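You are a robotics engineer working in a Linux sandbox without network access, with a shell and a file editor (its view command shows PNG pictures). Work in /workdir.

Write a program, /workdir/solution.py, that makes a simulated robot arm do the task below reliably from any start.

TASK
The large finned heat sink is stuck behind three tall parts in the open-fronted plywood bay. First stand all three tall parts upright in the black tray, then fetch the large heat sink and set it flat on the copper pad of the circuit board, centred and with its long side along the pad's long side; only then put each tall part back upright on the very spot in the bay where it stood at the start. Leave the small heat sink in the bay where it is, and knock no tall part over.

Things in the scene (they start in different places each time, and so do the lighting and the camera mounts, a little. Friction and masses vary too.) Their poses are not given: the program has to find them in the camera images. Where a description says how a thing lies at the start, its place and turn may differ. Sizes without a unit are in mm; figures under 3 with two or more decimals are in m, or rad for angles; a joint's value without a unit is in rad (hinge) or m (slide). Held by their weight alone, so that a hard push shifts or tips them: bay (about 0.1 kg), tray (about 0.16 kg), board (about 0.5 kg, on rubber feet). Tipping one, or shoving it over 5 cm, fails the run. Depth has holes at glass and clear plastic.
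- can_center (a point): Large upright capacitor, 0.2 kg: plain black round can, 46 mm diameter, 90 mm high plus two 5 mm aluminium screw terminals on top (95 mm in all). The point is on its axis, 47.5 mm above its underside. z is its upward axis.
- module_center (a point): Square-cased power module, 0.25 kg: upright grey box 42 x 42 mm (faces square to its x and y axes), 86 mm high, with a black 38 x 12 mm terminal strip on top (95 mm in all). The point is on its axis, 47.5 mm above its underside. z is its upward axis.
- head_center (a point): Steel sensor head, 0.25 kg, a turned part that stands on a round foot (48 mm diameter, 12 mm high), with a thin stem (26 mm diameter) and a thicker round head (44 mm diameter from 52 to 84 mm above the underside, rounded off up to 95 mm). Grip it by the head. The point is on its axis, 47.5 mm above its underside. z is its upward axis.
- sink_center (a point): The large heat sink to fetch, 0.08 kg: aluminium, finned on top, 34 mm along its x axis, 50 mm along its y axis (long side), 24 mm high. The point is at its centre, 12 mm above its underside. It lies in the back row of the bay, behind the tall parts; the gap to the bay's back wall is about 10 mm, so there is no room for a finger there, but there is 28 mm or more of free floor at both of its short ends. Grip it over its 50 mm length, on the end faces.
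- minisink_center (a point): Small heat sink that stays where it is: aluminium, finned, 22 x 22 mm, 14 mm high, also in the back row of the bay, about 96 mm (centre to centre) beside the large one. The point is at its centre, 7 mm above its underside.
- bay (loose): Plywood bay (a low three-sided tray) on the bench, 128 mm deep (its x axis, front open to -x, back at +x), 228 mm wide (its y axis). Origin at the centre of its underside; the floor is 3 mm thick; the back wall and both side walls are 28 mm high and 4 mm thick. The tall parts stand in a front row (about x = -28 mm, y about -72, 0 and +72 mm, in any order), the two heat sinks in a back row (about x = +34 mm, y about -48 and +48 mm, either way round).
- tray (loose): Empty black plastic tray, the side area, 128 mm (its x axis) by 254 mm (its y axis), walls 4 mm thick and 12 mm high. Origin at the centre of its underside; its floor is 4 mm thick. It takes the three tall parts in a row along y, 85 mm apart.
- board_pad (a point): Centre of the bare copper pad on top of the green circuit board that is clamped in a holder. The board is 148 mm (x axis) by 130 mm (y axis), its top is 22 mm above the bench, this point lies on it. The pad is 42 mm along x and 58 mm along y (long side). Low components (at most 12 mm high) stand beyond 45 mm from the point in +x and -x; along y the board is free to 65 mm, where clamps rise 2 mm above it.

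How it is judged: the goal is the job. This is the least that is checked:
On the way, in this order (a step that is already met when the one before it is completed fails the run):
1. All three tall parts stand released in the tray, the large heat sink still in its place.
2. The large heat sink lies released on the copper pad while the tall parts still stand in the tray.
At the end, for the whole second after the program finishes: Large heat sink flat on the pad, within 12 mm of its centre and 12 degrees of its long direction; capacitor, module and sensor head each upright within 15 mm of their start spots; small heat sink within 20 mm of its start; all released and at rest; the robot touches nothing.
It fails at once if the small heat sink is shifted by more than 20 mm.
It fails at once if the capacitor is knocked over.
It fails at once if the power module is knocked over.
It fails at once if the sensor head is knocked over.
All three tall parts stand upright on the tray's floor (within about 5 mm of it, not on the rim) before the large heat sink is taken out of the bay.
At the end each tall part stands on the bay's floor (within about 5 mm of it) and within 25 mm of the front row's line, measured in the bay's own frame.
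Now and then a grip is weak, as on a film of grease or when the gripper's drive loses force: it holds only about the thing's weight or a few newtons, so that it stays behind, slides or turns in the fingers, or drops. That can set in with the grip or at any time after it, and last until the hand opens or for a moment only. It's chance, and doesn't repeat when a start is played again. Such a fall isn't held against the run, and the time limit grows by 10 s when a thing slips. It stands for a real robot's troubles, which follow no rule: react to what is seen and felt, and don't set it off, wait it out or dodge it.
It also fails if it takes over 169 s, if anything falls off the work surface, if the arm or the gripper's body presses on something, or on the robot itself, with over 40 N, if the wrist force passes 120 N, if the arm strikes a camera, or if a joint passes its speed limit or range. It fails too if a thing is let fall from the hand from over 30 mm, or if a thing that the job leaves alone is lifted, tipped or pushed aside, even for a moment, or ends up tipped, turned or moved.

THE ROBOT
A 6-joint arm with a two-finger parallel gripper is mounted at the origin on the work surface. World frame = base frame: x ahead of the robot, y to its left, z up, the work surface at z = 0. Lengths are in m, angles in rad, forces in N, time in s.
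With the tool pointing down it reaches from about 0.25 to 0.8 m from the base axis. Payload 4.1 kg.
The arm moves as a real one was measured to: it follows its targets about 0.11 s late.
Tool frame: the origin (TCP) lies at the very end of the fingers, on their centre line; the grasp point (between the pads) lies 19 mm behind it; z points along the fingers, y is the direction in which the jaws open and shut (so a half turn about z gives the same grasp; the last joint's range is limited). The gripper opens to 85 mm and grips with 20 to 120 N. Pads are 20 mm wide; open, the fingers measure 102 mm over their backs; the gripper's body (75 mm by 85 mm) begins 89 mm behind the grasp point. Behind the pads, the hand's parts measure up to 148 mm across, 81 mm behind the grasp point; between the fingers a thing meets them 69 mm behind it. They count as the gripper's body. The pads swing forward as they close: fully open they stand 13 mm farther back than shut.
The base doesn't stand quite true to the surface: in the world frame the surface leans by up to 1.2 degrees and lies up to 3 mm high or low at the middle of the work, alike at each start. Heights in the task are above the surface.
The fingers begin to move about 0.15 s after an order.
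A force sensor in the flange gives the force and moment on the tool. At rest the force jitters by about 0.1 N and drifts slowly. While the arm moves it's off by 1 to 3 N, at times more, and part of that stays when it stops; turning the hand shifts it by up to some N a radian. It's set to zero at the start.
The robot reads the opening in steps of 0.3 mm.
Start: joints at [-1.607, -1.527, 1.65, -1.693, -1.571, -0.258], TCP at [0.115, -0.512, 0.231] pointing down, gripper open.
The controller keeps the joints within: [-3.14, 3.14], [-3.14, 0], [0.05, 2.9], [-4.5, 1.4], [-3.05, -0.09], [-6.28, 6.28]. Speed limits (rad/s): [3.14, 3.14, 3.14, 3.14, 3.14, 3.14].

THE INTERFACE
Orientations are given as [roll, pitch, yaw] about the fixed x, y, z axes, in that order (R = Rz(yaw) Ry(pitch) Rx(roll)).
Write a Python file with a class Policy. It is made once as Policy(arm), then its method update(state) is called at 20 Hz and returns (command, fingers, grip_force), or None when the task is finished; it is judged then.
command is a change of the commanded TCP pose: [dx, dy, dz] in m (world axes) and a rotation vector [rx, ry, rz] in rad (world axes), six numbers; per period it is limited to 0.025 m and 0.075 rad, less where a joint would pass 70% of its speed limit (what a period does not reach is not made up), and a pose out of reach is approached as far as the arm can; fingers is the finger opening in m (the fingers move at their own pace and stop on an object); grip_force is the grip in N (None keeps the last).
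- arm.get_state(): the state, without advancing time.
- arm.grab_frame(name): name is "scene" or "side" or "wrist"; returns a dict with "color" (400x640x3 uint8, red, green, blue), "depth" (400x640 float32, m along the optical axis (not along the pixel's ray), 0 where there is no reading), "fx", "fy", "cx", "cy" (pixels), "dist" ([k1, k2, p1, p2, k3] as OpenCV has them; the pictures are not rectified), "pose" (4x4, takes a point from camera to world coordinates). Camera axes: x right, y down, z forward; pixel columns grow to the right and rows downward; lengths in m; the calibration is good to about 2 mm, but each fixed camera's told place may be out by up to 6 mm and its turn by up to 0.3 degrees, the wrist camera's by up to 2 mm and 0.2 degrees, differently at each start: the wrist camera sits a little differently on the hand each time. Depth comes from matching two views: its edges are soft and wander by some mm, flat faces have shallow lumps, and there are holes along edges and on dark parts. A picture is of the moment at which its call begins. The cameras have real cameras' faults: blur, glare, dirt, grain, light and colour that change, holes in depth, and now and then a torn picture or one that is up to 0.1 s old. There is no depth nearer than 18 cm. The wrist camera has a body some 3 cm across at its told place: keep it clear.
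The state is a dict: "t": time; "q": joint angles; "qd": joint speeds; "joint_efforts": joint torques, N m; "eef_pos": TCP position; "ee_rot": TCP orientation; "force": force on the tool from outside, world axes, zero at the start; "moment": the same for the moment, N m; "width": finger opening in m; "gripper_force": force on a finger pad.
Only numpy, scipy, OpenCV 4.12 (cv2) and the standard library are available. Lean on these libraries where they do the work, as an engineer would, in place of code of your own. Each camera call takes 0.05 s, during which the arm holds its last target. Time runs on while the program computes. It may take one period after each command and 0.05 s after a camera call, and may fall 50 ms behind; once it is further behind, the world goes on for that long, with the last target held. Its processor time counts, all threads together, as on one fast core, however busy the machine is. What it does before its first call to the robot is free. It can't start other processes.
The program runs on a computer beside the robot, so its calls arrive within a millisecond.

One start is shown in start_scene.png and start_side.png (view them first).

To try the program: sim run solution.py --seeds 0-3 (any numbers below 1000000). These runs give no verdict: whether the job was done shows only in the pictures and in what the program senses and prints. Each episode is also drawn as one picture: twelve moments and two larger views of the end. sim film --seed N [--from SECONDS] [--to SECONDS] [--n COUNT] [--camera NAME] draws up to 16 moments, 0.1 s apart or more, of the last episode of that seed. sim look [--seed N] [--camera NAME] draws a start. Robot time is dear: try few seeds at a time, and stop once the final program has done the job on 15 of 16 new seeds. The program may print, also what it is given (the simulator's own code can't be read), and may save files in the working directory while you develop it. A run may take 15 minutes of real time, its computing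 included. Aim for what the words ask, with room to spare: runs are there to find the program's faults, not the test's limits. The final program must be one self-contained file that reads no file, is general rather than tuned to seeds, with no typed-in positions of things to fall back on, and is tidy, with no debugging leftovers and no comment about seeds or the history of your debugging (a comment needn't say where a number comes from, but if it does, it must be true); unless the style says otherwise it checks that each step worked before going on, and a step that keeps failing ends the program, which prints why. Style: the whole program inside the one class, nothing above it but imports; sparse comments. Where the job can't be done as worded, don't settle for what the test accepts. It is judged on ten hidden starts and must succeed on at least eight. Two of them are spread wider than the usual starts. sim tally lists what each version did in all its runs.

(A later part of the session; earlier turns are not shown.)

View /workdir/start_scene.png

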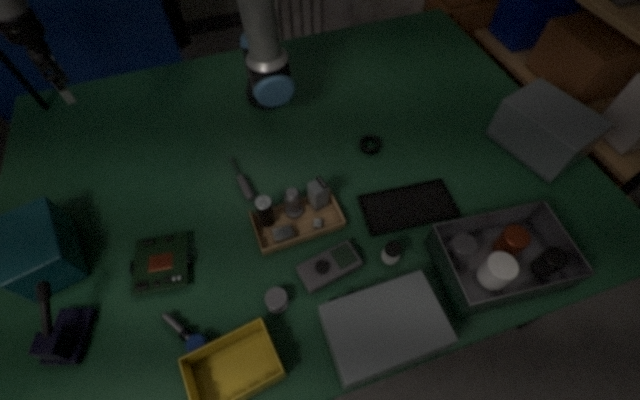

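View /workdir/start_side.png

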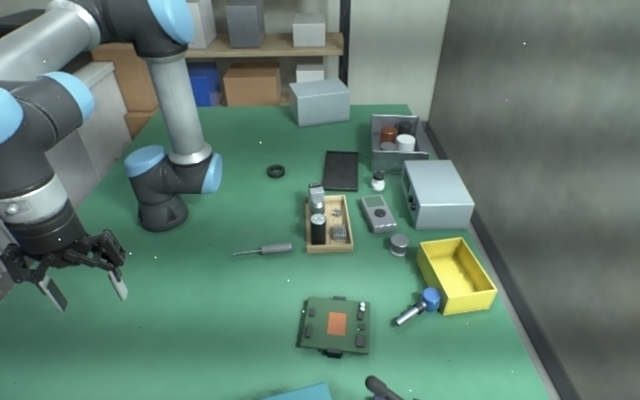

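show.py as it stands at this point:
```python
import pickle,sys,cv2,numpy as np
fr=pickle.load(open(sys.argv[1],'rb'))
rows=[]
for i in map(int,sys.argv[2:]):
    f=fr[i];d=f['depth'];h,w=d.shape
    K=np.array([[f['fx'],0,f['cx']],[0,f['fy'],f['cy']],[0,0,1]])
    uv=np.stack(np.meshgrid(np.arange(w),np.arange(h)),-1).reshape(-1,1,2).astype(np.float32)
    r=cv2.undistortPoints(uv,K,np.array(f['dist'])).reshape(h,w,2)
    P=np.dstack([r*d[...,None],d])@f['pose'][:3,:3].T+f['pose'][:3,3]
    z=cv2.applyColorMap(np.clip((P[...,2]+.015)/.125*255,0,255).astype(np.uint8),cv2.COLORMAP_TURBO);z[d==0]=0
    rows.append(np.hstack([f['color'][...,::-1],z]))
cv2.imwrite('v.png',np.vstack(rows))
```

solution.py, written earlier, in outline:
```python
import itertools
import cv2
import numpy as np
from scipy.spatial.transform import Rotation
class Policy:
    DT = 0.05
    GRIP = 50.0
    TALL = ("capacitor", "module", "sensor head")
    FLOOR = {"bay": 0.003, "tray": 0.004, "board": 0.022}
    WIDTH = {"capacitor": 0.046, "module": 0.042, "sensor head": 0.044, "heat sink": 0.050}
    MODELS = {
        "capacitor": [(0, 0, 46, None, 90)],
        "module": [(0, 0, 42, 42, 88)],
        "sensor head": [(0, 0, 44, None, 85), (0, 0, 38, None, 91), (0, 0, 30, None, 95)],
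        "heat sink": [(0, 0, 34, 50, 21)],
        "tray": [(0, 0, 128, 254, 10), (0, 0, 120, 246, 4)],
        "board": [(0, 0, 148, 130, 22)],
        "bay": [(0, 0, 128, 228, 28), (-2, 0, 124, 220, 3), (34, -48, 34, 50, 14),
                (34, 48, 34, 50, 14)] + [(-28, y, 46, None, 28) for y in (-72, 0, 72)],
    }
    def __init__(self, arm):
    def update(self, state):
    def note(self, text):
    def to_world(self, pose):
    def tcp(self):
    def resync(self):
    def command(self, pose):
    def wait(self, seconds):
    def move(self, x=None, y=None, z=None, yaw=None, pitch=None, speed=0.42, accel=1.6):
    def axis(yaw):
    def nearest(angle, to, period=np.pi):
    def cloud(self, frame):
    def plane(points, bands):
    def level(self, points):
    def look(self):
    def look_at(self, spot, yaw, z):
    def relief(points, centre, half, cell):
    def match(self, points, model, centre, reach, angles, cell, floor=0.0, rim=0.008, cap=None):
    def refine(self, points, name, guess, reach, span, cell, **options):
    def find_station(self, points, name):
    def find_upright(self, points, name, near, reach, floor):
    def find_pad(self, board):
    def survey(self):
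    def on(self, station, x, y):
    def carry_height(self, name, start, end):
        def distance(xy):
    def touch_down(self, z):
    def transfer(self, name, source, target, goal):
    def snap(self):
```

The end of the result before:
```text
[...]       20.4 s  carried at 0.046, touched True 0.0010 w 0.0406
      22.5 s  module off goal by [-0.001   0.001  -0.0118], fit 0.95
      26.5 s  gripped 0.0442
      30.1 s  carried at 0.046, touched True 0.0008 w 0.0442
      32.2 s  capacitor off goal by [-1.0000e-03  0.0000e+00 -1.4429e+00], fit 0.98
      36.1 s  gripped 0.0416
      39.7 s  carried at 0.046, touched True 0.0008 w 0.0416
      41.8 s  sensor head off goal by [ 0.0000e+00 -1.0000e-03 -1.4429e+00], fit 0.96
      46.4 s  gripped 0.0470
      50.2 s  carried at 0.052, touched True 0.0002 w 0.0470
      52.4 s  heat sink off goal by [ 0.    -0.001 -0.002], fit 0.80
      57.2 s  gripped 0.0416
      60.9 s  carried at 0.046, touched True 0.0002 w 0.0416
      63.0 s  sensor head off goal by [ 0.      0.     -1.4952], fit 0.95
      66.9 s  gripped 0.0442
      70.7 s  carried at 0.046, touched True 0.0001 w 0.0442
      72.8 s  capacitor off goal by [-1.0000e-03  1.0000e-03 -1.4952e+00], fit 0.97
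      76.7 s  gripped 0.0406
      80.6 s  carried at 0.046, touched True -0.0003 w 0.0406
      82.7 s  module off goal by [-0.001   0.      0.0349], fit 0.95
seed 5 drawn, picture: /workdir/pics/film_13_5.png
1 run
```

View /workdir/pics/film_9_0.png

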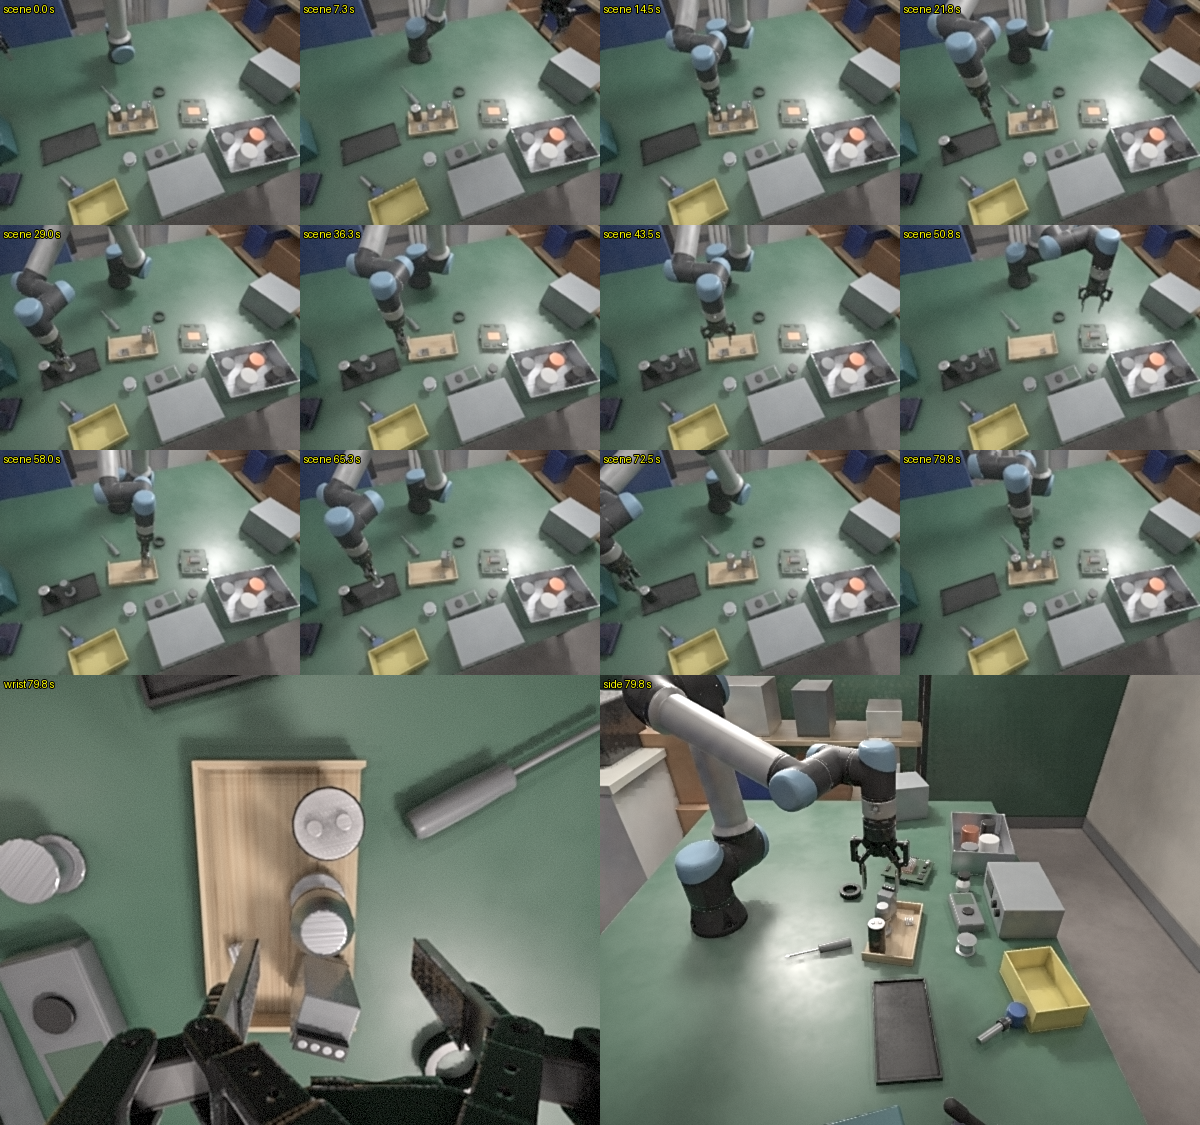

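```bash
cd /workdir; cat > show.py <<'E'
import pickle,sys,cv2,numpy as np
rows=[]
for i in map(int,sys.argv[2:]):
    f=pickle.load(open(f'data/{sys.argv[1]}/{i:03d}.pkl','rb'));d=f['depth'];h,w=d.shape
    K=np.array([[f['fx'],0,f['cx']],[0,f['fy'],f['cy']],[0,0,1]])
    uv=np.stack(np.meshgrid(np.arange(w),np.arange(h)),-1).reshape(-1,1,2).astype(np.float32)
    r=cv2.undistortPoints(uv,K,np.array(f['dist'])).reshape(h,w,2)
    P=np.dstack([r*d[...,None],d])@f['pose'][:3,:3].T+f['pose'][:3,3]
    z=cv2.applyColorMap(np.clip((P[...,2]+.015)/.135*255,0,255).astype(np.uint8),cv2.COLORMAP_TURBO);z[d==0]=0
    cv2.putText(z,f"{i} t={f['st']['t']:.1f}",(5,390),0,.6,(255,255,255))
    rows.append(np.hstack([f['color'][...,::-1],z]))
if len(rows)>4:
    if len(rows)%2: rows.append(rows[0]*0)
    im=cv2.resize(np.vstack([np.hstack(rows[i:i+2]) for i in range(0,len(rows),2)]),None,fx=.7,fy=.7,interpolation=cv2.INTER_AREA)
else: im=np.vstack(rows)
cv2.imwrite('v.png',im)
E
python3 show.py r0 1 2 5 6 7 8 9 10 14 19 23 24; 
python3 - <<'E'
import pickle,numpy as np
np.set_printoptions(precision=4,suppress=True,linewidth=200)
L=pickle.load(open('data/r0/log.pk','rb'))['log']
for r in L[(L[:,0]>14.9)&(L[:,0]<22)][::2]: print(r[[0,3,6]],r[9:12].round(1),r[12:15].round(2),r[15:])
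for k in range(4):
    L=pickle.load(open(f'data/r{k}/log.pk','rb'))['log']
    m=L[:,17]==0; m&=np.roll(m,20); print(np.percentile(L[m,16],[0,1,50,100]))
E
```

View /workdir/v.png

```text
[14.9167  0.0629  0.0444] [-1.5 -0.9  0. ] [-0.   -0.04  0.01] [0.075 0.    0.075]
[15.0167  0.0499  0.043 ] [-1.  -1.5 -0.8] [ 0.   -0.03  0.02] [0.075 0.    0.075]
[15.1167  0.0442  0.043 ] [-1.3 -0.9 -0.3] [-0.   -0.03  0.03] [0.075 0.    0.   ]
[15.2167  0.0431  0.043 ] [-0.9 -1.   0.3] [-0.   -0.03  0.03] [0.075 0.    0.   ]
[15.3167  0.043   0.043 ] [-0.7 -0.8  0.2] [-0.   -0.04 -0.01] [0.0691 0.     0.    ]
[15.4167  0.043   0.043 ] [-0.5 -0.9  0.2] [ 0.   -0.03  0.  ] [0.054 0.    0.   ]
[15.5167  0.0435  0.043 ] [0.7 0.1 3.2] [ 0.07 -0.47 -0.  ] [ 0.0416 51.1306  0.    ]
[15.6167  0.0435  0.043 ] [-1.  -0.1  6.3] [-0.02 -0.06  0.01] [ 0.0416 51.5553  0.    ]
[15.7167  0.0435  0.043 ] [-0.9 -0.5  6.3] [-0.02 -0.06 -0.01] [ 0.0416 51.5557  0.    ]
[15.8167  0.0435  0.043 ] [-0.9 -0.2  6.2] [-0.01 -0.06  0.  ] [ 0.0416 51.5557  0.    ]
[15.9167  0.0435  0.043 ] [-1.3 -0.1  6.4] [-0.02 -0.07  0.01] [ 0.0416 51.5552  0.    ]
[16.0167  0.0435  0.0444] [-0.9 -0.6  6.5] [-0.01 -0.07  0.  ] [ 0.0416 51.5552  0.    ]
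[16.1667  0.0438  0.0537] [-0.5 -0.7 -3.9] [-0.01 -0.01  0.01] [ 0.0416 50.9018  0.    ]
[16.2667  0.0486  0.0677] [ 0.2 -1.2 -5.1] [ 0.   -0.04  0.01] [ 0.0416 50.8999  0.    ]
[16.3667  0.0599  0.0817] [-0.1 -1.  -3.7] [-0.   -0.05  0.02] [ 0.0416 50.8982  0.    ]
[16.4667  0.0737  0.0909] [-0.1 -2.1 -3.1] [-0.   -0.03  0.02] [ 0.0416 50.9146  0.    ]
[16.5667  0.0855  0.0923] [-0.8 -0.6 -2. ] [-0.01 -0.04  0.01] [ 0.0416 50.9429  0.    ]
[16.7167  0.0917  0.0923] [-0.  -0.8 -3.5] [ 0.07 -0.03  0.03] [ 0.0416 50.9369  0.    ]
[16.8167  0.092   0.0923] [-1.  -0.5 -3.1] [ 0.12 -0.05  0.02] [ 0.0416 50.934   0.    ]
[16.9167  0.092   0.0923] [-0.1 -0.5 -1.9] [ 0.14 -0.02  0.01] [ 0.0416 50.9339  0.    ]
[17.0167  0.0921  0.0923] [ 0.2  0.5 -3.4] [ 0.1  -0.05  0.02] [ 0.0416 50.934   0.    ]
[17.1167  0.0921  0.0923] [-0.3  1.3 -3.3] [ 0.09 -0.02 -0.  ] [ 0.0416 50.9339  0.    ]
[17.2167  0.0921  0.0923] [-0.6  0.5 -2.9] [ 0.1  -0.02  0.01] [ 0.0416 50.9334  0.    ]
[17.3167  0.0921  0.0923] [-0.1  1.  -2.1] [ 0.08 -0.02 -0.01] [ 0.0416 50.9326  0.    ]
[17.4167  0.0921  0.0923] [-0.3  0.1 -3.4] [ 0.06 -0.04  0.  ] [ 0.0416 50.9264  0.    ]
[17.5167  0.0921  0.0923] [-0.3  0.  -3.2] [ 0.05 -0.03  0.01] [ 0.0416 50.9254  0.    ]
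[17.6167  0.0921  0.0923] [ 0.6 -0.6 -2.4] [ 0.03 -0.02  0.01] [ 0.0416 50.9245  0.    ]
[17.7167  0.0921  0.0923] [-0.7 -0.5 -3.7] [ 0.04 -0.03  0.01] [ 0.0416 50.9213  0.    ]
[17.8167  0.0921  0.0923] [ 0.6 -0.3 -3.1] [ 0.01 -0.03  0.01] [ 0.0416 50.9196  0.    ]
[17.9167  0.0921  0.0923] [-0.1 -1.3 -3.3] [ 0.   -0.05  0.  ] [ 0.0416 50.9203  0.    ]
[18.0167  0.0921  0.0923] [-0.9 -2.3 -2.1] [ 0.   -0.02  0.02] [ 0.0416 50.9201  0.    ]
[18.1167  0.0921  0.0923] [ 0.3  0.4 -3.5] [-0.01 -0.03 -0.  ] [ 0.0416 50.9202  0.    ]
[18.2167  0.0921  0.0923] [ 0.4 -1.2 -3. ] [ 0.01 -0.02  0.01] [ 0.0416 50.9212  0.    ]
[18.3167  0.0921  0.0923] [ 1.  -0.4 -2.4] [-0.04 -0.01  0.  ] [ 0.0416 50.9215  0.    ]
[18.4167  0.0921  0.0923] [-0.7 -0.7 -3.3] [-0.05 -0.03  0.01] [ 0.0416 50.9221  0.    ]
[18.5167  0.0921  0.0923] [-0.   0.5 -4.8] [-0.06 -0.04  0.01] [ 0.0416 50.9226  0.    ]
[18.6167  0.0921  0.0923] [-1.1 -0.8 -3.3] [-0.08 -0.04 -0.  ] [ 0.0416 50.9235  0.    ]
[18.7167  0.0921  0.0923] [-0.2 -0.6 -3.7] [-0.08 -0.05  0.01] [ 0.0416 50.9234  0.    ]
[18.8167  0.092   0.0923] [ 0.2 -0.3 -2.6] [-0.09 -0.03 -0.  ] [ 0.0416 50.9233  0.    ]
[18.9167  0.092   0.0923] [-0.8 -0.8 -3.1] [-0.1  -0.04  0.01] [ 0.0416 50.9236  0.    ]
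[19.0167  0.092   0.0923] [ 0.1 -1.2 -4. ] [-0.13 -0.03  0.01] [ 0.0416 50.9236  0.    ]
[19.1167  0.0919  0.0923] [-0.4 -1.4 -3.1] [-0.13 -0.04  0.01] [ 0.0416 50.923   0.    ]
[19.2167  0.092   0.0923] [-0.2 -1.7 -2.7] [-0.12 -0.03  0.01] [ 0.0416 50.9225  0.    ]
[19.3667  0.0919  0.0923] [ 0.1 -0.9 -3. ] [-0.03 -0.03  0.01] [ 0.0416 50.9215  0.    ]
[19.4667  0.0919  0.0923] [ 0.4 -0.4 -3.1] [-0.   -0.03 -0.01] [ 0.0416 50.9208  0.    ]
[19.5667  0.092   0.0903] [-0.1 -0.2 -3.4] [-0.   -0.03 -0.  ] [ 0.0416 50.9208  0.    ]
[19.6667  0.0913  0.0863] [ 0.  -0.9 -2.8] [ 0.01 -0.05  0.02] [ 0.0416 50.9189  0.    ]
[19.7667  0.0881  0.0823] [ 0.5 -0.5 -2.7] [ 0.01 -0.01  0.  ] [ 0.0416 50.9201  0.    ]
[19.8667  0.0842  0.0783] [-0.9 -0.5 -3.2] [-0.   -0.03  0.02] [ 0.0416 50.9203  0.    ]
[19.9667  0.0802  0.0743] [-0.  -0.  -3.8] [-0.01 -0.03 -0.01] [ 0.0416 50.9206  0.    ]
[20.0667  0.0762  0.0703] [-0.6 -1.3 -2.6] [ 0.01 -0.02  0.03] [ 0.0416 50.9204  0.    ]
[20.1667  0.0722  0.0663] [-0.9 -1.  -2.8] [ 0.   -0.04  0.02] [ 0.0416 50.9205  0.    ]
[20.2667  0.0682  0.0623] [-0.4 -0.4 -3.3] [ 0.01 -0.04  0.  ] [ 0.0416 50.9205  0.    ]
[20.3667  0.0642  0.0583] [-0.7 -1.1 -3.4] [-0.   -0.03  0.02] [ 0.0416 50.9202  0.    ]
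[20.4667  0.0602  0.0543] [ 0.  -0.7 -2.6] [ 0.   -0.02  0.03] [ 0.0416 50.9208  0.    ]
[20.5667  0.0562  0.0503] [-0.5 -0.8 -3.5] [ 0.01 -0.02  0.  ] [ 0.0416 50.921   0.    ]
[20.6667  0.0522  0.0477] [ 0.1 -0.7 -2.5] [ 0.01 -0.    0.01] [ 0.0416 50.9209  0.    ]
[20.7667  0.0487  0.0465] [-0.1 -0.6 -2.9] [ 0.01 -0.02  0.02] [ 0.0416 50.9219  0.    ]
[20.8667  0.0469  0.0453] [-0.4 -1.5 -3. ] [ 0.01 -0.02  0.01] [ 0.0416 50.9206  0.    ]
[20.9667  0.0456  0.0441] [-0.1 -0.9 -2.6] [ 0.01 -0.04  0.01] [ 0.0416 50.9206  0.    ]
[21.0667  0.0444  0.0429] [-0.7  0.7 -0.7] [ 0.    0.05 -0.01] [ 0.0416 51.1956  0.    ]
[21.1667  0.0442  0.0443] [-3.1  2.  12.2] [0.83 1.02 0.  ] [ 0.0416 52.3774  0.    ]
[21.2667  0.0444  0.0443] [-0.8 -0.4  1.8] [0.11 0.11 0.02] [ 0.0416 51.3742  0.075 ]
[21.3667  0.0444  0.0443] [-0.3 -0.6  0.7] [-0.03 -0.12  0.01] [ 0.0416 51.2993  0.075 ]
[21.4667  0.0442  0.0443] [-0.7 -0.5  0.2] [ 0.01 -0.    0.  ] [0.0475 0.     0.075 ]
[21.5667  0.0443  0.0443] [-0.4 -0.6  0.4] [ 0.02 -0.02  0.01] [0.0625 0.     0.075 ]
[21.6667  0.0443  0.0443] [-0.7 -0.5  0.8] [ 0.   -0.02  0.03] [0.0748 0.     0.075 ]
[21.7667  0.0443  0.0443] [-0.4 -0.6  0.3] [ 0.01 -0.03  0.01] [0.075 0.    0.075]
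[21.8667  0.0443  0.046 ] [-0.4 -0.6  0.3] [-0.01 -0.03  0.02] [0.075 0.    0.075]
[21.9667  0.0449  0.0584] [-0.7 -1.2 -0.4] [ 0.02 -0.03  0.01] [0.075 0.    0.075]
[50.8982 50.9168 52.6646 55.7091]
[51.0684 51.0891 51.6783 54.5485]
[50.402  50.4051 51.0234 54.4549]
[50.7856 50.7909 51.4101 56.2479]
```

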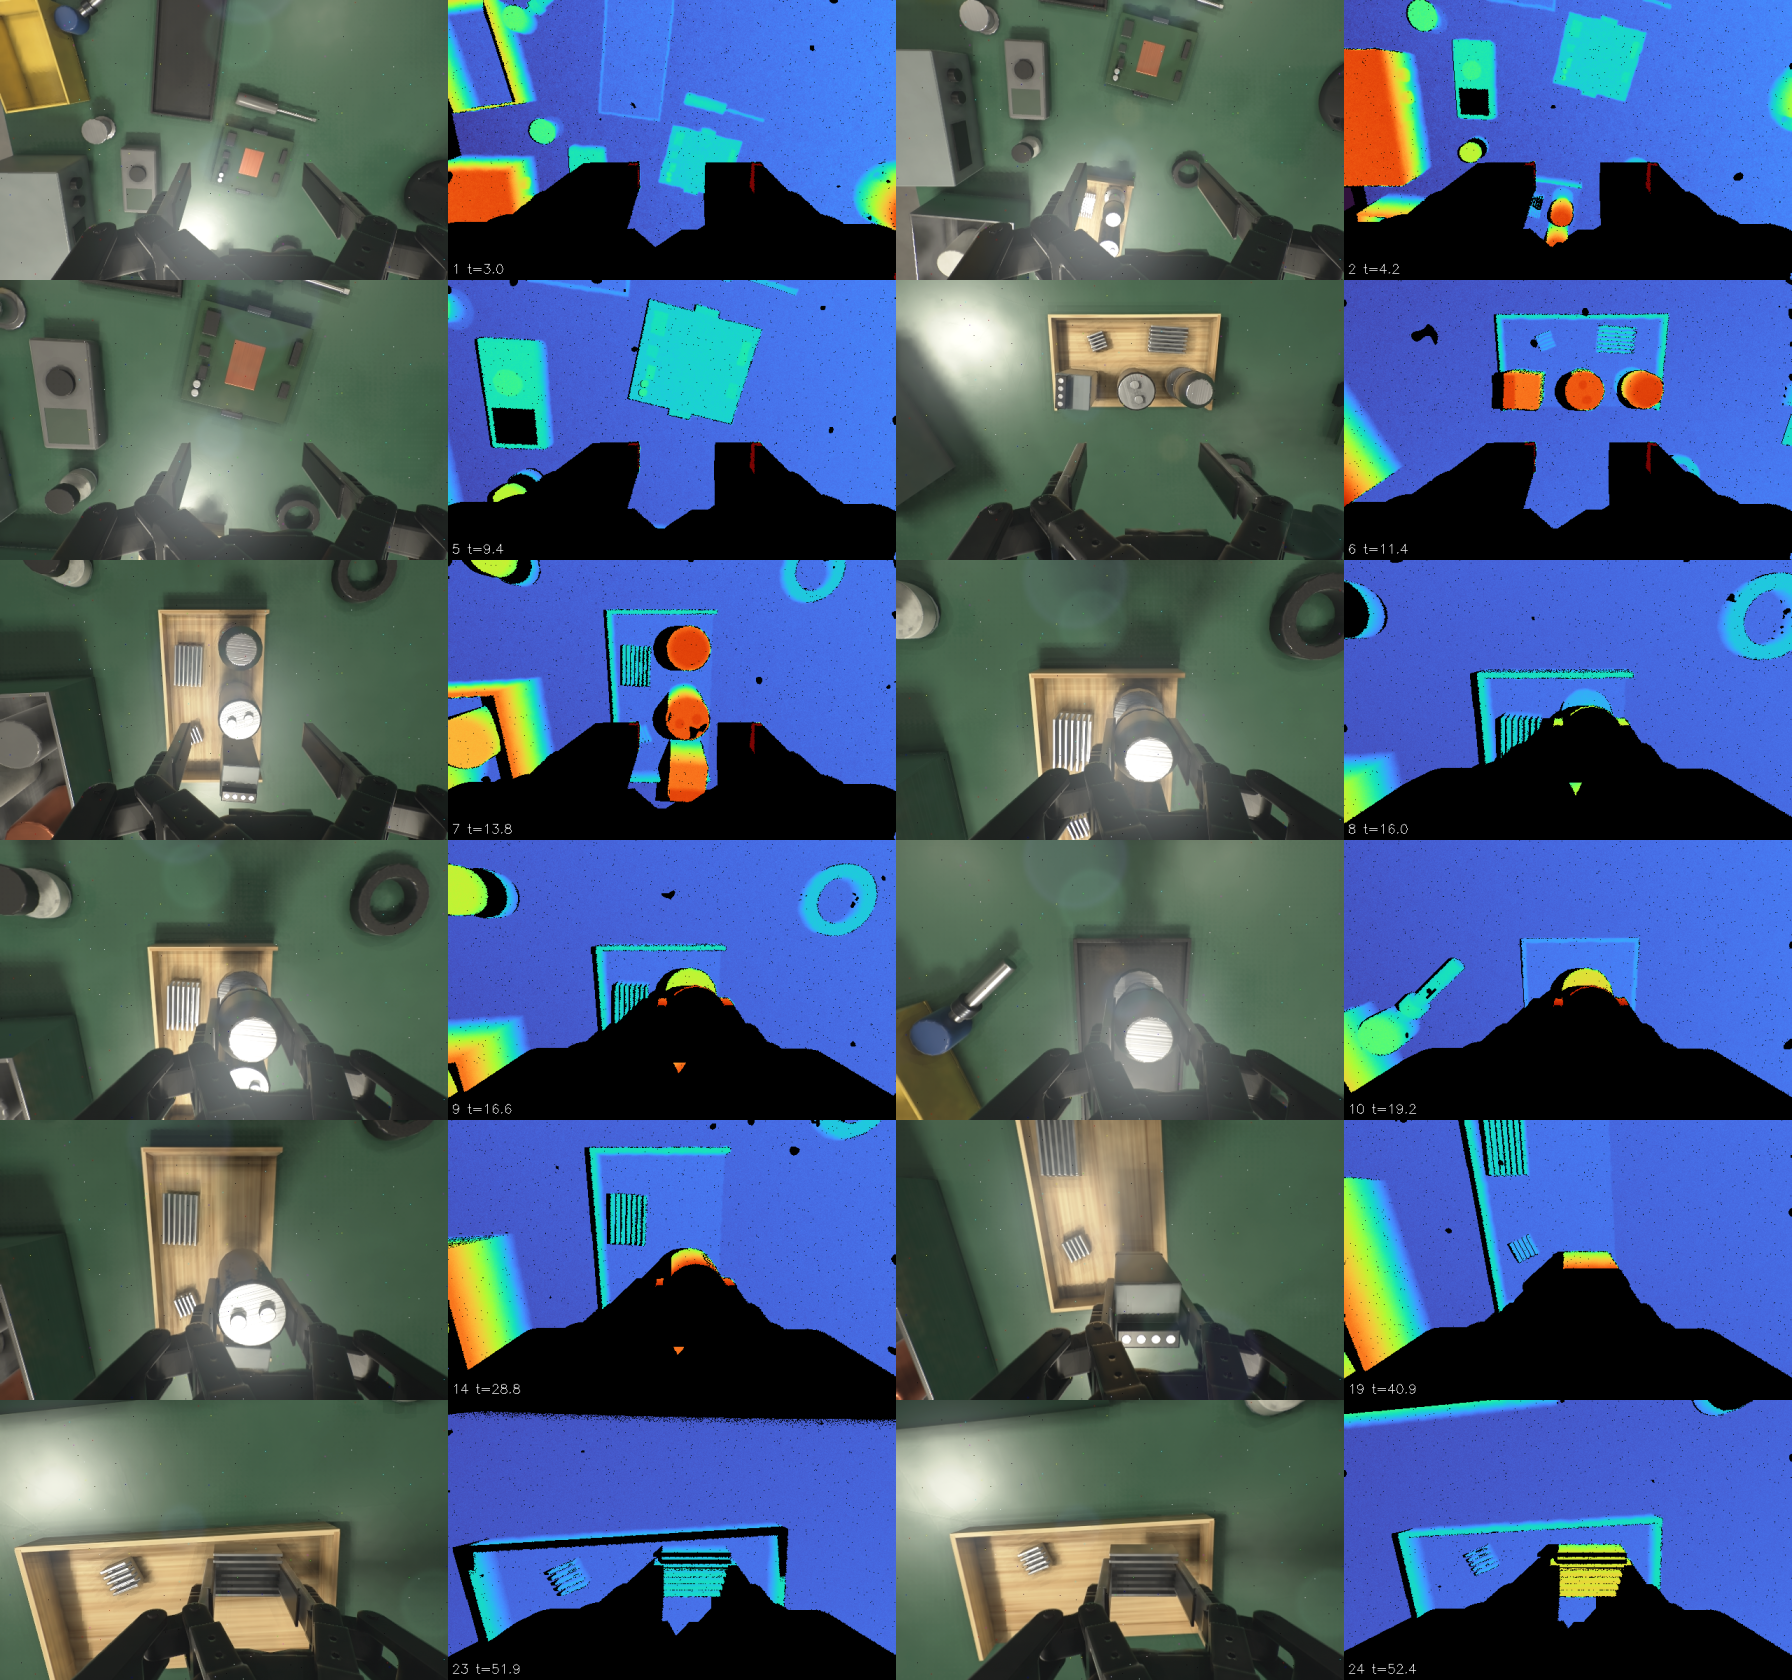

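```bash
cd /workdir; cat > anom.py <<'E'
import pickle,numpy as np,sys
for k in sys.argv[1:]:
    L=pickle.load(open(f'data/{k}/log.pk','rb'))['log']
    m=L[:,17]==0; idx=np.flatnonzero(m); 
    for g in np.split(idx,np.flatnonzero(np.diff(idx)>1)+1):
        g=g[14:]
        if len(g)==0: continue
        if np.ptp(L[g,15])>0.001 or L[g,16].min()<45: print(k,'t',L[g[0],0].round(1),L[g[-1],0].round(1),'w',L[g,15].min(),L[g,15].max(),'F',L[g,16].min().round(1))
E
for s in 6 7 8 9 10 11; do sim run dev.py --seeds $s | grep -E "seed|data|carried| at \[.*fit 0.[0-7]|pad|goal.*fit 0.[0-7]" | cut -c1-110 ; done; python3 anom.py r4 r5 r6 r7 r8 r9
```

```text
seed 6: ran (83.95 s, 0.95 s of it while the program computed)
    data/r4
       6.7 s  tray at [ 0.468  0.364 -0.052], fit 0.74
      10.0 s  pad [ 0.57241177 -0.25114706  0.24497868]
      20.5 s  carried at 0.046, touched True 0.0005 w 0.0439
      30.2 s  carried at 0.046, touched True 0.0008 w 0.0416
      40.0 s  carried at 0.046, touched True 0.0005 w 0.0406
      50.0 s  carried at 0.047, touched True 0.0010 w 0.0468
      60.7 s  carried at 0.046, touched True 0.0002 w 0.0403
      70.5 s  carried at 0.046, touched True 0.0004 w 0.0414
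      80.5 s  carried at 0.046, touched True 0.0003 w 0.0439
seed 6 drawn, picture: /workdir/pics/film_14_6.png
seed 7: ran (81.13 s, 1.02 s of it while the program computed)
    data/r5
       6.7 s  bay at [ 0.547 -0.07  -0.099], fit 0.75
       8.5 s  pad [0.48412137 0.30178902 2.98894332]
      18.8 s  carried at 0.046, touched True 0.0002 w 0.0403
      28.5 s  carried at 0.046, touched True 0.0003 w 0.0416
      38.2 s  carried at 0.046, touched True 0.0001 w 0.0442
      47.9 s  carried at 0.047, touched True 0.0008 w 0.0470
      58.2 s  carried at 0.046, touched True 0.0007 w 0.0442
      67.9 s  carried at 0.046, touched True 0.0007 w 0.0414
      77.6 s  carried at 0.046, touched True 0.0004 w 0.0403
seed 7 drawn, picture: /workdir/pics/film_15_7.png
seed 8: ran (86.88 s, 0.93 s of it while the program computed)
    data/r6
       6.7 s  bay at [0.473 0.29  0.099], fit 0.78
       6.7 s  tray at [ 0.457 -0.007 -0.047], fit 0.73
      10.2 s  pad [ 0.5787734  -0.29517798  2.96940171]
      20.9 s  carried at 0.046, touched True 0.0001 w 0.0442
      30.6 s  carried at 0.046, touched True 0.0003 w 0.0403
      40.3 s  carried at 0.046, touched True 0.0004 w 0.0416
      53.8 s  carried at 0.118, touched True 0.0012 w 0.0468
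      63.9 s  carried at 0.046, touched True 0.0004 w 0.0416
      73.6 s  carried at 0.046, touched True 0.0004 w 0.0406
      83.4 s  carried at 0.046, touched True 0.0004 w 0.0442
seed 8 drawn, picture: /workdir/pics/film_16_8.png
seed 9: ran (81.59 s, 0.99 s of it while the program computed)
    data/r7
       6.7 s  bay at [0.507 0.015 0.099], fit 0.78
       6.7 s  tray at [ 0.555 -0.286  0.122], fit 0.72
       8.5 s  pad [0.56829597 0.3153539  2.83571382]
      19.1 s  carried at 0.046, touched True 0.0003 w 0.0403
      28.9 s  carried at 0.046, touched True 0.0004 w 0.0414
      38.6 s  carried at 0.046, touched True 0.0004 w 0.0442
      48.2 s  carried at 0.047, touched True 0.0014 w 0.0468
      58.4 s  carried at 0.046, touched True 0.0005 w 0.0439
      68.2 s  carried at 0.046, touched True 0.0007 w 0.0414
      78.1 s  carried at 0.046, touched True 0.0004 w 0.0403
seed 9 drawn, picture: /workdir/pics/film_17_9.png
seed 10: ran (82.85 s, 1.0 s of it while the program computed)
    data/r8
       6.7 s  bay at [ 0.5   -0.042 -0.134], fit 0.77
       8.5 s  pad [0.53056708 0.37210366 3.03093551]
      19.1 s  carried at 0.046, touched True 0.0003 w 0.0416
      28.9 s  carried at 0.046, touched True 0.0001 w 0.0406
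      38.8 s  carried at 0.046, touched True 0.0001 w 0.0442
      49.0 s  carried at 0.047, touched True 0.0014 w 0.0470
      59.5 s  carried at 0.046, touched True 0.0007 w 0.0442
      69.5 s  carried at 0.046, touched True 0.0007 w 0.0406
      79.4 s  carried at 0.046, touched True 0.0008 w 0.0416
seed 10 drawn, picture: /workdir/pics/film_18_10.png
seed 11: ran (87.03 s, 0.98 s of it while the program computed)
    data/r9
       6.7 s  bay at [ 0.508  0.37  -0.163], fit 0.79
       9.8 s  pad [ 0.448      -0.1705      3.14159265]
      20.3 s  carried at 0.046, touched True 0.0006 w 0.0406
      30.0 s  carried at 0.046, touched True 0.0008 w 0.0442
      39.7 s  carried at 0.047, touched True 0.0008 w 0.0416
      53.6 s  carried at 0.118, touched True -0.0037 w 0.0475
      64.0 s  carried at 0.047, touched True 0.0002 w 0.0416
      73.7 s  carried at 0.046, touched True 0.0002 w 0.0442
      83.6 s  carried at 0.046, touched True 0.0001 w 0.0406
seed 11 drawn, picture: /workdir/pics/film_19_11.png
r9 t 46.1 53.7 w 0.047031 0.049087000000000006 F 14.9
```

```bash
cd /workdir; python3 - <<'E'
import pickle,numpy as np
np.set_printoptions(precision=4,suppress=True,linewidth=200)
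L=pickle.load(open('data/r9/log.pk','rb'))['log']
for r in L[(L[:,0]>45.4)&(L[:,0]<54.2)][::3]: print(r[[0,3,6]],r[9:12].round(1),r[12:15].round(2),r[15:])
E
python3 show.py r9 22 23 24 25 26 27
```

View /workdir/v.png

```text
[45.4333  0.0078  0.007 ] [ 1.5 -0.3  0.3] [-0.02 -0.04  0.  ] [0.0681 0.     0.    ]
[45.5833  0.007   0.007 ] [ 1.5 -0.3  0.4] [ 0.   -0.03  0.  ] [0.0681 0.     0.    ]
[45.7333  0.0072  0.007 ] [-0.9 -2.7 11.7] [-0.64  0.61  0.  ] [ 0.0475 40.7912  0.    ]
[45.8833  0.0076  0.007 ] [0.8 0.2 6.6] [-0.08  0.14 -0.01] [ 0.047 53.696  0.   ]
[46.0333  0.0076  0.007 ] [0.9 0.4 6.5] [-0.07  0.12  0.01] [ 0.047  53.6958  0.    ]
[46.1833  0.0076  0.007 ] [1.  0.3 6.4] [-0.08  0.14  0.  ] [ 0.047  53.6962  0.    ]
[46.3333  0.0073  0.0076] [ 1.5  0.3 -0.4] [-0.03 -0.02  0.02] [ 0.0491 14.9211  0.    ]
[46.5333  0.008   0.0162] [ 2.1 -0.  -0.6] [-0.   -0.03 -0.01] [ 0.0488 19.7609  0.    ]
[46.6833  0.0162  0.0325] [ 1.6  0.5 -1.1] [-0.02 -0.04  0.01] [ 0.0488 20.1229  0.    ]
[46.8333  0.032   0.0533] [ 1.4 -0.  -1.5] [-0.02 -0.03  0.02] [ 0.0488 20.1265  0.    ]
[46.9833  0.0526  0.0757] [ 1.6 -0.7 -1.4] [ 0.   -0.01 -0.  ] [ 0.0488 20.1262  0.    ]
[47.1333  0.0747  0.0965] [ 1.8  0.5 -0.9] [-0.02 -0.03 -0.  ] [ 0.0488 20.1263  0.    ]
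[47.2833  0.0955  0.1128] [ 1.3  0.5 -0.6] [-0.01 -0.04  0.  ] [ 0.0488 20.1262  0.    ]
[47.4333  0.1117  0.1214] [ 0.9  0.7 -0.8] [-0.01 -0.03 -0.01] [ 0.0488 20.1258  0.    ]
[47.6333  0.1214  0.122 ] [ 1.6  1.  -0.6] [-0.01 -0.02 -0.  ] [ 0.0488 20.1256  0.    ]
[47.7833  0.1218  0.122 ] [ 1.7  1.4 -0.3] [ 0.09 -0.05  0.  ] [ 0.0488 20.121   0.    ]
[47.9333  0.1218  0.122 ] [ 2.4  1.9 -1.1] [ 0.08 -0.04  0.  ] [ 0.0488 20.12    0.    ]
[48.0833  0.1219  0.122 ] [ 1.7  1.2 -1. ] [ 0.08 -0.05  0.01] [ 0.0488 20.1198  0.    ]
[48.2333  0.1219  0.122 ] [ 1.9  1.5 -0.2] [ 0.05 -0.05  0.  ] [ 0.0488 20.1198  0.    ]
[48.3833  0.122   0.122 ] [2.6 1.8 0.3] [ 0.05 -0.04  0.01] [ 0.0488 20.119   0.    ]
[48.5333  0.122   0.122 ] [ 1.5  1.7 -1.3] [ 0.05 -0.02  0.02] [ 0.0488 20.1239  0.    ]
[48.6833  0.1221  0.122 ] [1.7 0.5 0. ] [ 0.03 -0.03 -0.  ] [ 0.0488 20.1234  0.    ]
[48.8333  0.1221  0.122 ] [ 2.3  0.8 -1.1] [ 0.01 -0.02  0.01] [ 0.0488 20.1238  0.    ]
[48.9833  0.122   0.122 ] [ 1.7  0.3 -0.9] [-0.01 -0.04  0.01] [ 0.0488 20.1238  0.    ]
[49.1333  0.122   0.122 ] [ 2.4  1.  -1.2] [-0.02 -0.01  0.01] [ 0.0488 20.1238  0.    ]
[49.2833  0.122   0.122 ] [1.1 1.5 0.1] [-0.04 -0.04  0.01] [ 0.0488 20.1238  0.    ]
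[49.4333  0.122   0.122 ] [ 2.1  0.8 -0.6] [-0.05 -0.    0.01] [ 0.0488 20.1239  0.    ]
[49.5833  0.122   0.122 ] [1.1 0.5 0.3] [-0.07 -0.    0.01] [ 0.0488 20.1237  0.    ]
[49.7333  0.1219  0.122 ] [1.5 0.8 0. ] [-0.07  0.01  0.01] [ 0.0488 20.1236  0.    ]
[49.8833  0.1219  0.122 ] [ 2.2  1.  -0.3] [-0.08 -0.01  0.01] [ 0.0488 20.124   0.    ]
[50.0333  0.1219  0.122 ] [ 1.6  1.1 -0.9] [-0.11  0.    0.  ] [ 0.0488 20.1241  0.    ]
[50.2333  0.1219  0.122 ] [ 2.   0.6 -0.8] [-0.05 -0.02 -0.01] [ 0.0488 20.1236  0.    ]
[50.3833  0.1219  0.122 ] [ 2.2  0.9 -0.6] [-0.01 -0.01 -0.  ] [ 0.0488 20.1253  0.    ]
[50.5333  0.1219  0.118 ] [ 2.   1.  -0.3] [-0.01 -0.01  0.01] [ 0.0488 20.1246  0.    ]
[50.6833  0.118   0.112 ] [1.6 1.2 0.4] [-0.01 -0.03 -0.01] [ 0.0488 20.1244  0.    ]
[50.8333  0.1121  0.106 ] [ 1.1  0.8 -0.8] [-0.   -0.04 -0.01] [ 0.0488 20.1239  0.    ]
[50.9833  0.1061  0.1   ] [1.9 0.5 0.5] [-0.   -0.02  0.01] [ 0.0488 20.1244  0.    ]
[51.1333  0.1001  0.094 ] [1.9 1.  0.3] [-0.02 -0.03  0.02] [ 0.0488 20.1249  0.    ]
[51.2833  0.0941  0.088 ] [ 2.1  1.2 -0.1] [ 0.   -0.01  0.01] [ 0.0488 20.1243  0.    ]
[51.4333  0.0881  0.082 ] [1.2 0.7 0.9] [-0.   -0.03 -0.01] [ 0.0488 20.124   0.    ]
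[51.5833  0.0821  0.076 ] [1.  1.1 0.4] [-0.   -0.03  0.02] [ 0.0488 20.1242  0.    ]
[51.7333  0.0761  0.07  ] [ 2.   1.1 -0.1] [ 0.   -0.03  0.01] [ 0.0488 20.1244  0.    ]
[51.8833  0.0701  0.064 ] [ 1.   1.  -0.3] [-0.01 -0.03  0.01] [ 0.0488 20.1245  0.    ]
[52.0333  0.0641  0.058 ] [1.9 1.1 0.2] [-0.01 -0.04  0.02] [ 0.0488 20.1239  0.    ]
[52.1833  0.0581  0.052 ] [ 2.8  0.9 -0.3] [-0.01 -0.03 -0.01] [ 0.0488 20.1245  0.    ]
[52.3333  0.0521  0.046 ] [ 1.7  1.2 -0.2] [-0.01 -0.01  0.01] [ 0.0488 20.1251  0.    ]
[52.4833  0.0461  0.04  ] [ 1.7  0.9 -1.4] [-0.01 -0.01  0.01] [ 0.0488 20.1248  0.    ]
[52.6333  0.0401  0.034 ] [ 1.6  0.8 -0.6] [-0.01 -0.02  0.01] [ 0.0488 20.1246  0.    ]
[52.7833  0.0341  0.0294] [ 1.8 -0.   0.2] [ 0.   -0.04 -0.01] [ 0.0488 20.125   0.    ]
[52.9333  0.0296  0.0276] [ 1.5  0.7 -0.1] [ 0.01 -0.03  0.01] [ 0.0488 20.1243  0.    ]
[53.0833  0.0276  0.0258] [2.3 0.9 0.4] [-0.01 -0.02  0.  ] [ 0.0488 20.1242  0.    ]
[53.2333  0.0258  0.024 ] [2.4 0.9 0.9] [ 0.04 -0.16  0.01] [ 0.0488 20.2825  0.    ]
[53.3833  0.0242  0.0222] [1.4 1.7 3.3] [ 0.3  -0.03 -0.02] [ 0.0488 21.2302  0.    ]
[53.5333  0.0224  0.0204] [1.3 1.6 3.7] [ 0.32 -0.03 -0.02] [ 0.0488 22.1694  0.    ]
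[53.6833  0.0225  0.0223] [-5.   5.9 18.5] [ 1.54  1.92 -0.03] [ 0.0475 48.5604  0.    ]
[53.8333  0.0226  0.0223] [0.5 2.8 6.3] [ 0.46  0.19 -0.  ] [ 0.0473 50.4415  0.068 ]
[53.9833  0.0224  0.0223] [1.3 0.8 1.3] [-0.   -0.02  0.01] [0.0609 0.     0.068 ]
[54.1333  0.0223  0.0223] [1.3 1.  1.1] [ 0.01 -0.02 -0.  ] [0.0681 0.     0.068 ]
```

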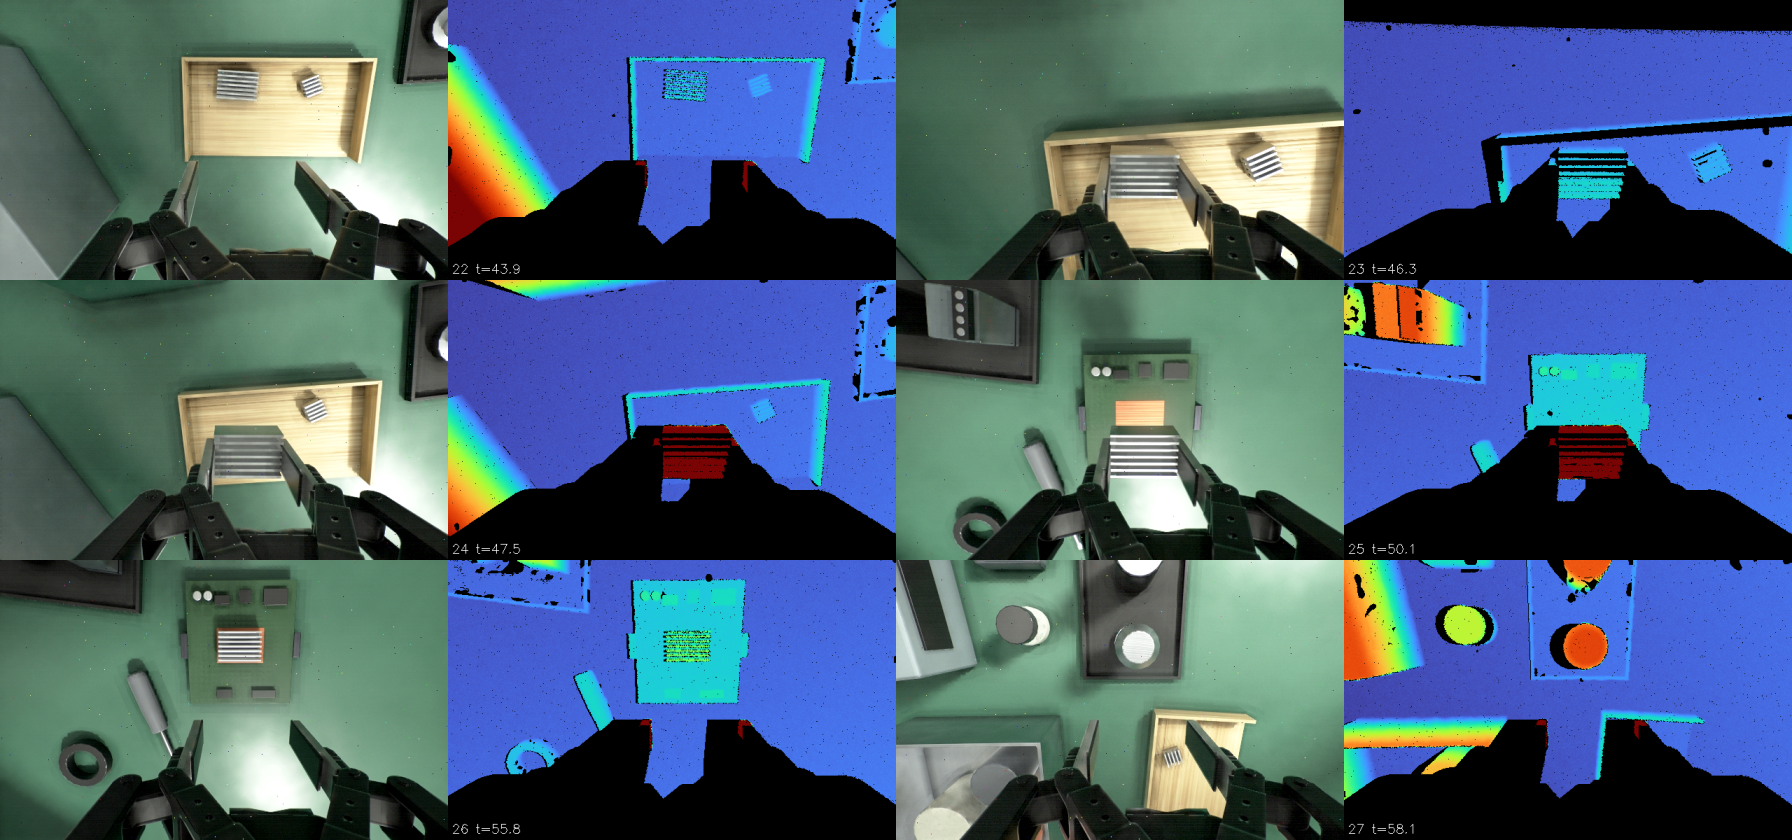

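```bash
cd /workdir; cat > off2.py <<'E'
import pickle,numpy as np,glob
from solution import *
np.set_printoptions(precision=1,suppress=True,linewidth=200)
for k in range(10):
    lg=pickle.load(open(f'data/r{k}/log.pk','rb'));p=Policy(None);p.tilt=lg['tilt'];p.origin=lg['origin']
    ld=lambda i:pickle.load(open(f'data/r{k}/{i:03d}.pkl','rb'))
    sc=np.vstack([p.level(p.cloud(ld(i))) for i in range(5)])
    o=[]
    for n in p.FLOOR:
        pose,s=p.find_station(sc,n);q=sc.copy();d=q[:,:2]-pose[:2]
        m=(abs(d@p.axis(pose[2]))<.09)&(abs(d@p.axis(pose[2]+1.57))<(.14 if n!='board' else .09));q[m,2]=np.random.randn(m.sum())*.0006
        o.append('%s %.2f/%.2f'%(n,s,p.find_station(q,n)[1]))
    print(k,o)
    for j in range(7):
        r=[]
        for i in (9+5*j,10+5*j):
            f=ld(i);p.cloud(f);d=cv2.medianBlur(f['depth'],3);g=d>0
            P=(p.rays[g]*d[g,None])@f['pose'][:3,:3].T+f['pose'][:3,3]
            T=Rotation.from_euler('xyz',f['st']['ee_rot']).inv().apply(P-f['st']['eef_pos'])*1000
            hold=4 if j==3 else 40
            m=(abs(T[:,1])<12)&(abs(T[:,0])<36)&(T[:,2]<hold+20)
            r.append((int(m.sum()),np.r_[np.percentile(T[m,2],[50,95])-hold,np.percentile(T[m,0],90)] if m.any() else None))
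        print('   %.1f'%(f['st']['width']*1000),r[0][0],r[0][1],r[1][0],r[1][1],end=' |' if j%2==0 and j<6 else '\n')
E
python3 off2.py
```

```text
0 ['bay 0.83/0.36', 'tray 0.83/0.20', 'board 0.86/0.44']
   41.6 947 [-12.6  -6.2  21.9] 939 [-12.6  -5.8  21.9] |   44.2 890 [-32.9  -7.8  22.9] 910 [-32.6  -8.   23.2]
   40.3 1008 [-33.3  -6.5  20.3] 1008 [-33.4  -7.   20.3] |   47.0 3058 [-20.2  16.3  17.3] 2744 [-20.6  -4.1  16.9]
   40.3 1005 [-33.3  -7.6  20.6] 1000 [-33.7  -7.2  20.4] |   44.2 933 [-33.3  -8.   22. ] 935 [-33.5  -8.5  22.1]
   41.4 907 [-12.2  -6.   22.9] 927 [-12.2  -5.4  22.9]
1 ['bay 0.82/0.36', 'tray 0.72/0.22', 'board 0.94/0.44']
   40.3 1029 [-33.3  -5.   20.8] 1018 [-33.3  -4.3  20.7] |   41.4 932 [-11.7  -4.4  22.4] 897 [-11.6  -5.2  22.4]
   43.9 928 [-33.6  -6.   22.3] 706 [-32.2  -4.5  22.5] |   46.8 3112 [-20.1  -4.9  17.8] 3005 [-20.1  -4.7  17.8]
   43.9 355 [-35.2  -1.2  23.5] 926 [-34.1  -5.5  23.3] |   41.4 868 [-11.9  -6.6  22.5] 931 [-11.9  -5.4  22.7]
   40.3 995 [-33.7  -6.3  20.9] 1007 [-33.8  -5.8  20.8]
2 ['bay 0.80/0.35', 'tray 0.85/0.21', 'board 0.94/0.43']
   44.2 944 [-34.2  -7.6  22.5] 614 [-34.   -7.6  22.1] |   41.6 964 [-11.8  -5.4  23.2] 925 [-11.9  -6.9  23. ]
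   40.6 1035 [-33.7  -6.5  20.7] 1021 [-34.3  -7.1  20.9] |   47.0 3354 [-19.6  13.2  27.4] 2936 [-19.9  -4.4  17. ]
   40.6 1054 [-34.4  -6.5  20.9] 1052 [-33.3  -6.1  20.8] |   41.6 907 [-11.7  -7.   22.3] 934 [-11.6  -6.   22.3]
   44.2 813 [-35.9  -8.1  22.5] 933 [-33.2  -7.3  22.3]
3 ['bay 0.79/0.35', 'tray 0.62/0.19', 'board 0.93/0.43']
   40.6 996 [-33.3  -7.   20.4] 922 [-33.8  -5.9  20.5] |   44.2 898 [-32.7  -8.5  22.7] 806 [-33.   -6.7  22.8]
   41.6 929 [-13.3  -6.2  22.6] 912 [-13.2  -8.3  22.4] |   47.0 2895 [-20.8  16.6  26.5] 2586 [-21.4  -4.4  17.2]
   41.6 890 [-13.5  -7.8  22.5] 918 [-13.5  -7.1  22.8] |   44.2 743 [-35.1  -8.1  22. ] 922 [-33.5  -7.4  21.8]
   40.6 892 [-32.5  -7.   21.3] 979 [-33.1  -8.3  21.3]
4 ['bay 0.82/0.35', 'tray 0.74/0.25', 'board 0.94/0.45']
   43.9 949 [-33.2  -6.4  22.6] 957 [-32.7  -6.1  22.5] |   41.6 953 [-12.2  -5.1  22.1] 971 [-12.1  -5.5  22.2]
   40.6 1016 [-33.4  -4.2  20.7] 1011 [-33.1  -5.6  20.8] |   46.8 3253 [-19.5  13.1  29.4] 2893 [-20.   -4.2  17.5]
   40.3 1026 [-32.3  -6.   20.7] 1028 [-33.2  -6.5  20.8] |   41.4 953 [-12.3  -5.8  23.1] 956 [-12.2  -5.9  23.3]
   43.9 957 [-32.9  -6.4  22.7] 934 [-33.7  -7.1  22.5]
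5 ['bay 0.75/0.37', 'tray 0.86/0.19', 'board 0.94/0.44']
   40.3 992 [-33.7  -6.7  20.6] 995 [-32.9  -8.1  20.6] |   41.6 953 [-12.6  -5.7  22.4] 944 [-12.6  -6.2  22.4]
   44.2 896 [-34.   -7.1  23.3] 682 [-35.6  -7.5  23.1] |   47.0 3145 [-20.2  12.6  28.5] 2811 [-20.8  -4.7  17.3]
   44.2 773 [-31.3  -6.5  23.3] 905 [-33.1  -6.3  23.1] |   41.4 912 [-12.4  -6.6  23.1] 901 [-12.3  -6.5  23.3]
   40.3 1016 [-33.8  -6.   20.4] 1138 [-30.7  18.3  33.1]
6 ['bay 0.78/0.36', 'tray 0.73/0.23', 'board 0.94/0.44']
   44.2 930 [-34.3  -5.4  22.1] 927 [-34.5  -6.9  22.2] |   40.3 1049 [-34.2  -4.8  20.7] 1047 [-34.   -5.6  20.5]
   41.6 957 [-12.1  -3.9  22.5] 940 [-12.1  -4.7  22.7] |   46.8 2892 [-20.2  -5.3  16.7] 2872 [-20.1  -5.   16.8]
   41.6 953 [-12.2  -4.8  22.5] 942 [-12.2  -6.   22.5] |   40.6 1012 [-34.3  -5.8  20.6] 1015 [-33.9  -5.9  20.6]
   44.2 933 [-34.1  -6.   22.4] 1003 [-32.3  18.1  22.5]
7 ['bay 0.78/0.35', 'tray 0.72/0.20', 'board 0.93/0.44']
   40.3 1006 [-34.5  -4.8  21.6] 989 [-34.2  -5.5  21.5] |   41.4 955 [-12.4  -6.1  22.2] 966 [-12.2  -4.   22.2]
   44.2 957 [-33.5  -6.8  22.5] 961 [-33.2  -4.1  22.5] |   46.8 3292 [-20.   12.8  28. ] 2953 [-20.4  -3.5  17.5]
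   43.9 962 [-33.3  -4.5  22.5] 965 [-33.5  -5.1  22.5] |   41.4 945 [-12.   -4.6  22.3] 945 [-12.1  -5.3  22.3]
   40.3 1009 [-34.4  -4.3  20.3] 1137 [-30.9  17.9  33.3]
8 ['bay 0.77/0.35', 'tray 0.87/0.18', 'board 0.94/0.45']
   41.6 921 [-12.   -5.9  22.8] 894 [-11.9  -7.1  22.5] |   40.6 1030 [-33.8  -7.7  21.1] 1013 [-34.3  -8.1  21.2]
   44.2 908 [-33.9  -6.7  23. ] 889 [-33.   -6.4  23.1] |   47.0 3256 [-19.5  13.3  29.5] 2936 [-19.8  -4.1  17.6]
   44.2 712 [-32.8  -5.3  22.9] 904 [-34.3  -7.2  22.8] |   40.6 1013 [-33.5  -5.9  20.6] 1020 [-33.   -5.8  20.7]
   41.6 946 [-11.6  -6.1  22.2] 948 [-11.7  -5.4  22.5]
9 ['bay 0.79/0.40', 'tray 0.84/0.20', 'board 0.94/0.42']
   40.6 968 [-32.9  -6.6  21.1] 948 [-34.4  -7.5  21.1] |   44.2 896 [-33.3  -7.   22.7] 860 [-31.7  -7.   22.5]
   41.6 910 [-13.2  -4.7  22. ] 907 [-13.4  -6.8  22. ] |   48.8 2490 [-21.7  -6.8  16.4] 2294 [-21.4  -6.1  16.5]
   41.6 898 [-13.7  -6.6  21.9] 897 [-13.6  -6.9  21.8] |   44.2 899 [-34.5  -6.9  22.6] 937 [-33.2  -6.1  22.5]
   40.6 974 [-33.9  -6.1  20.7] 1233 [-27.1  17.7  32.6]
```

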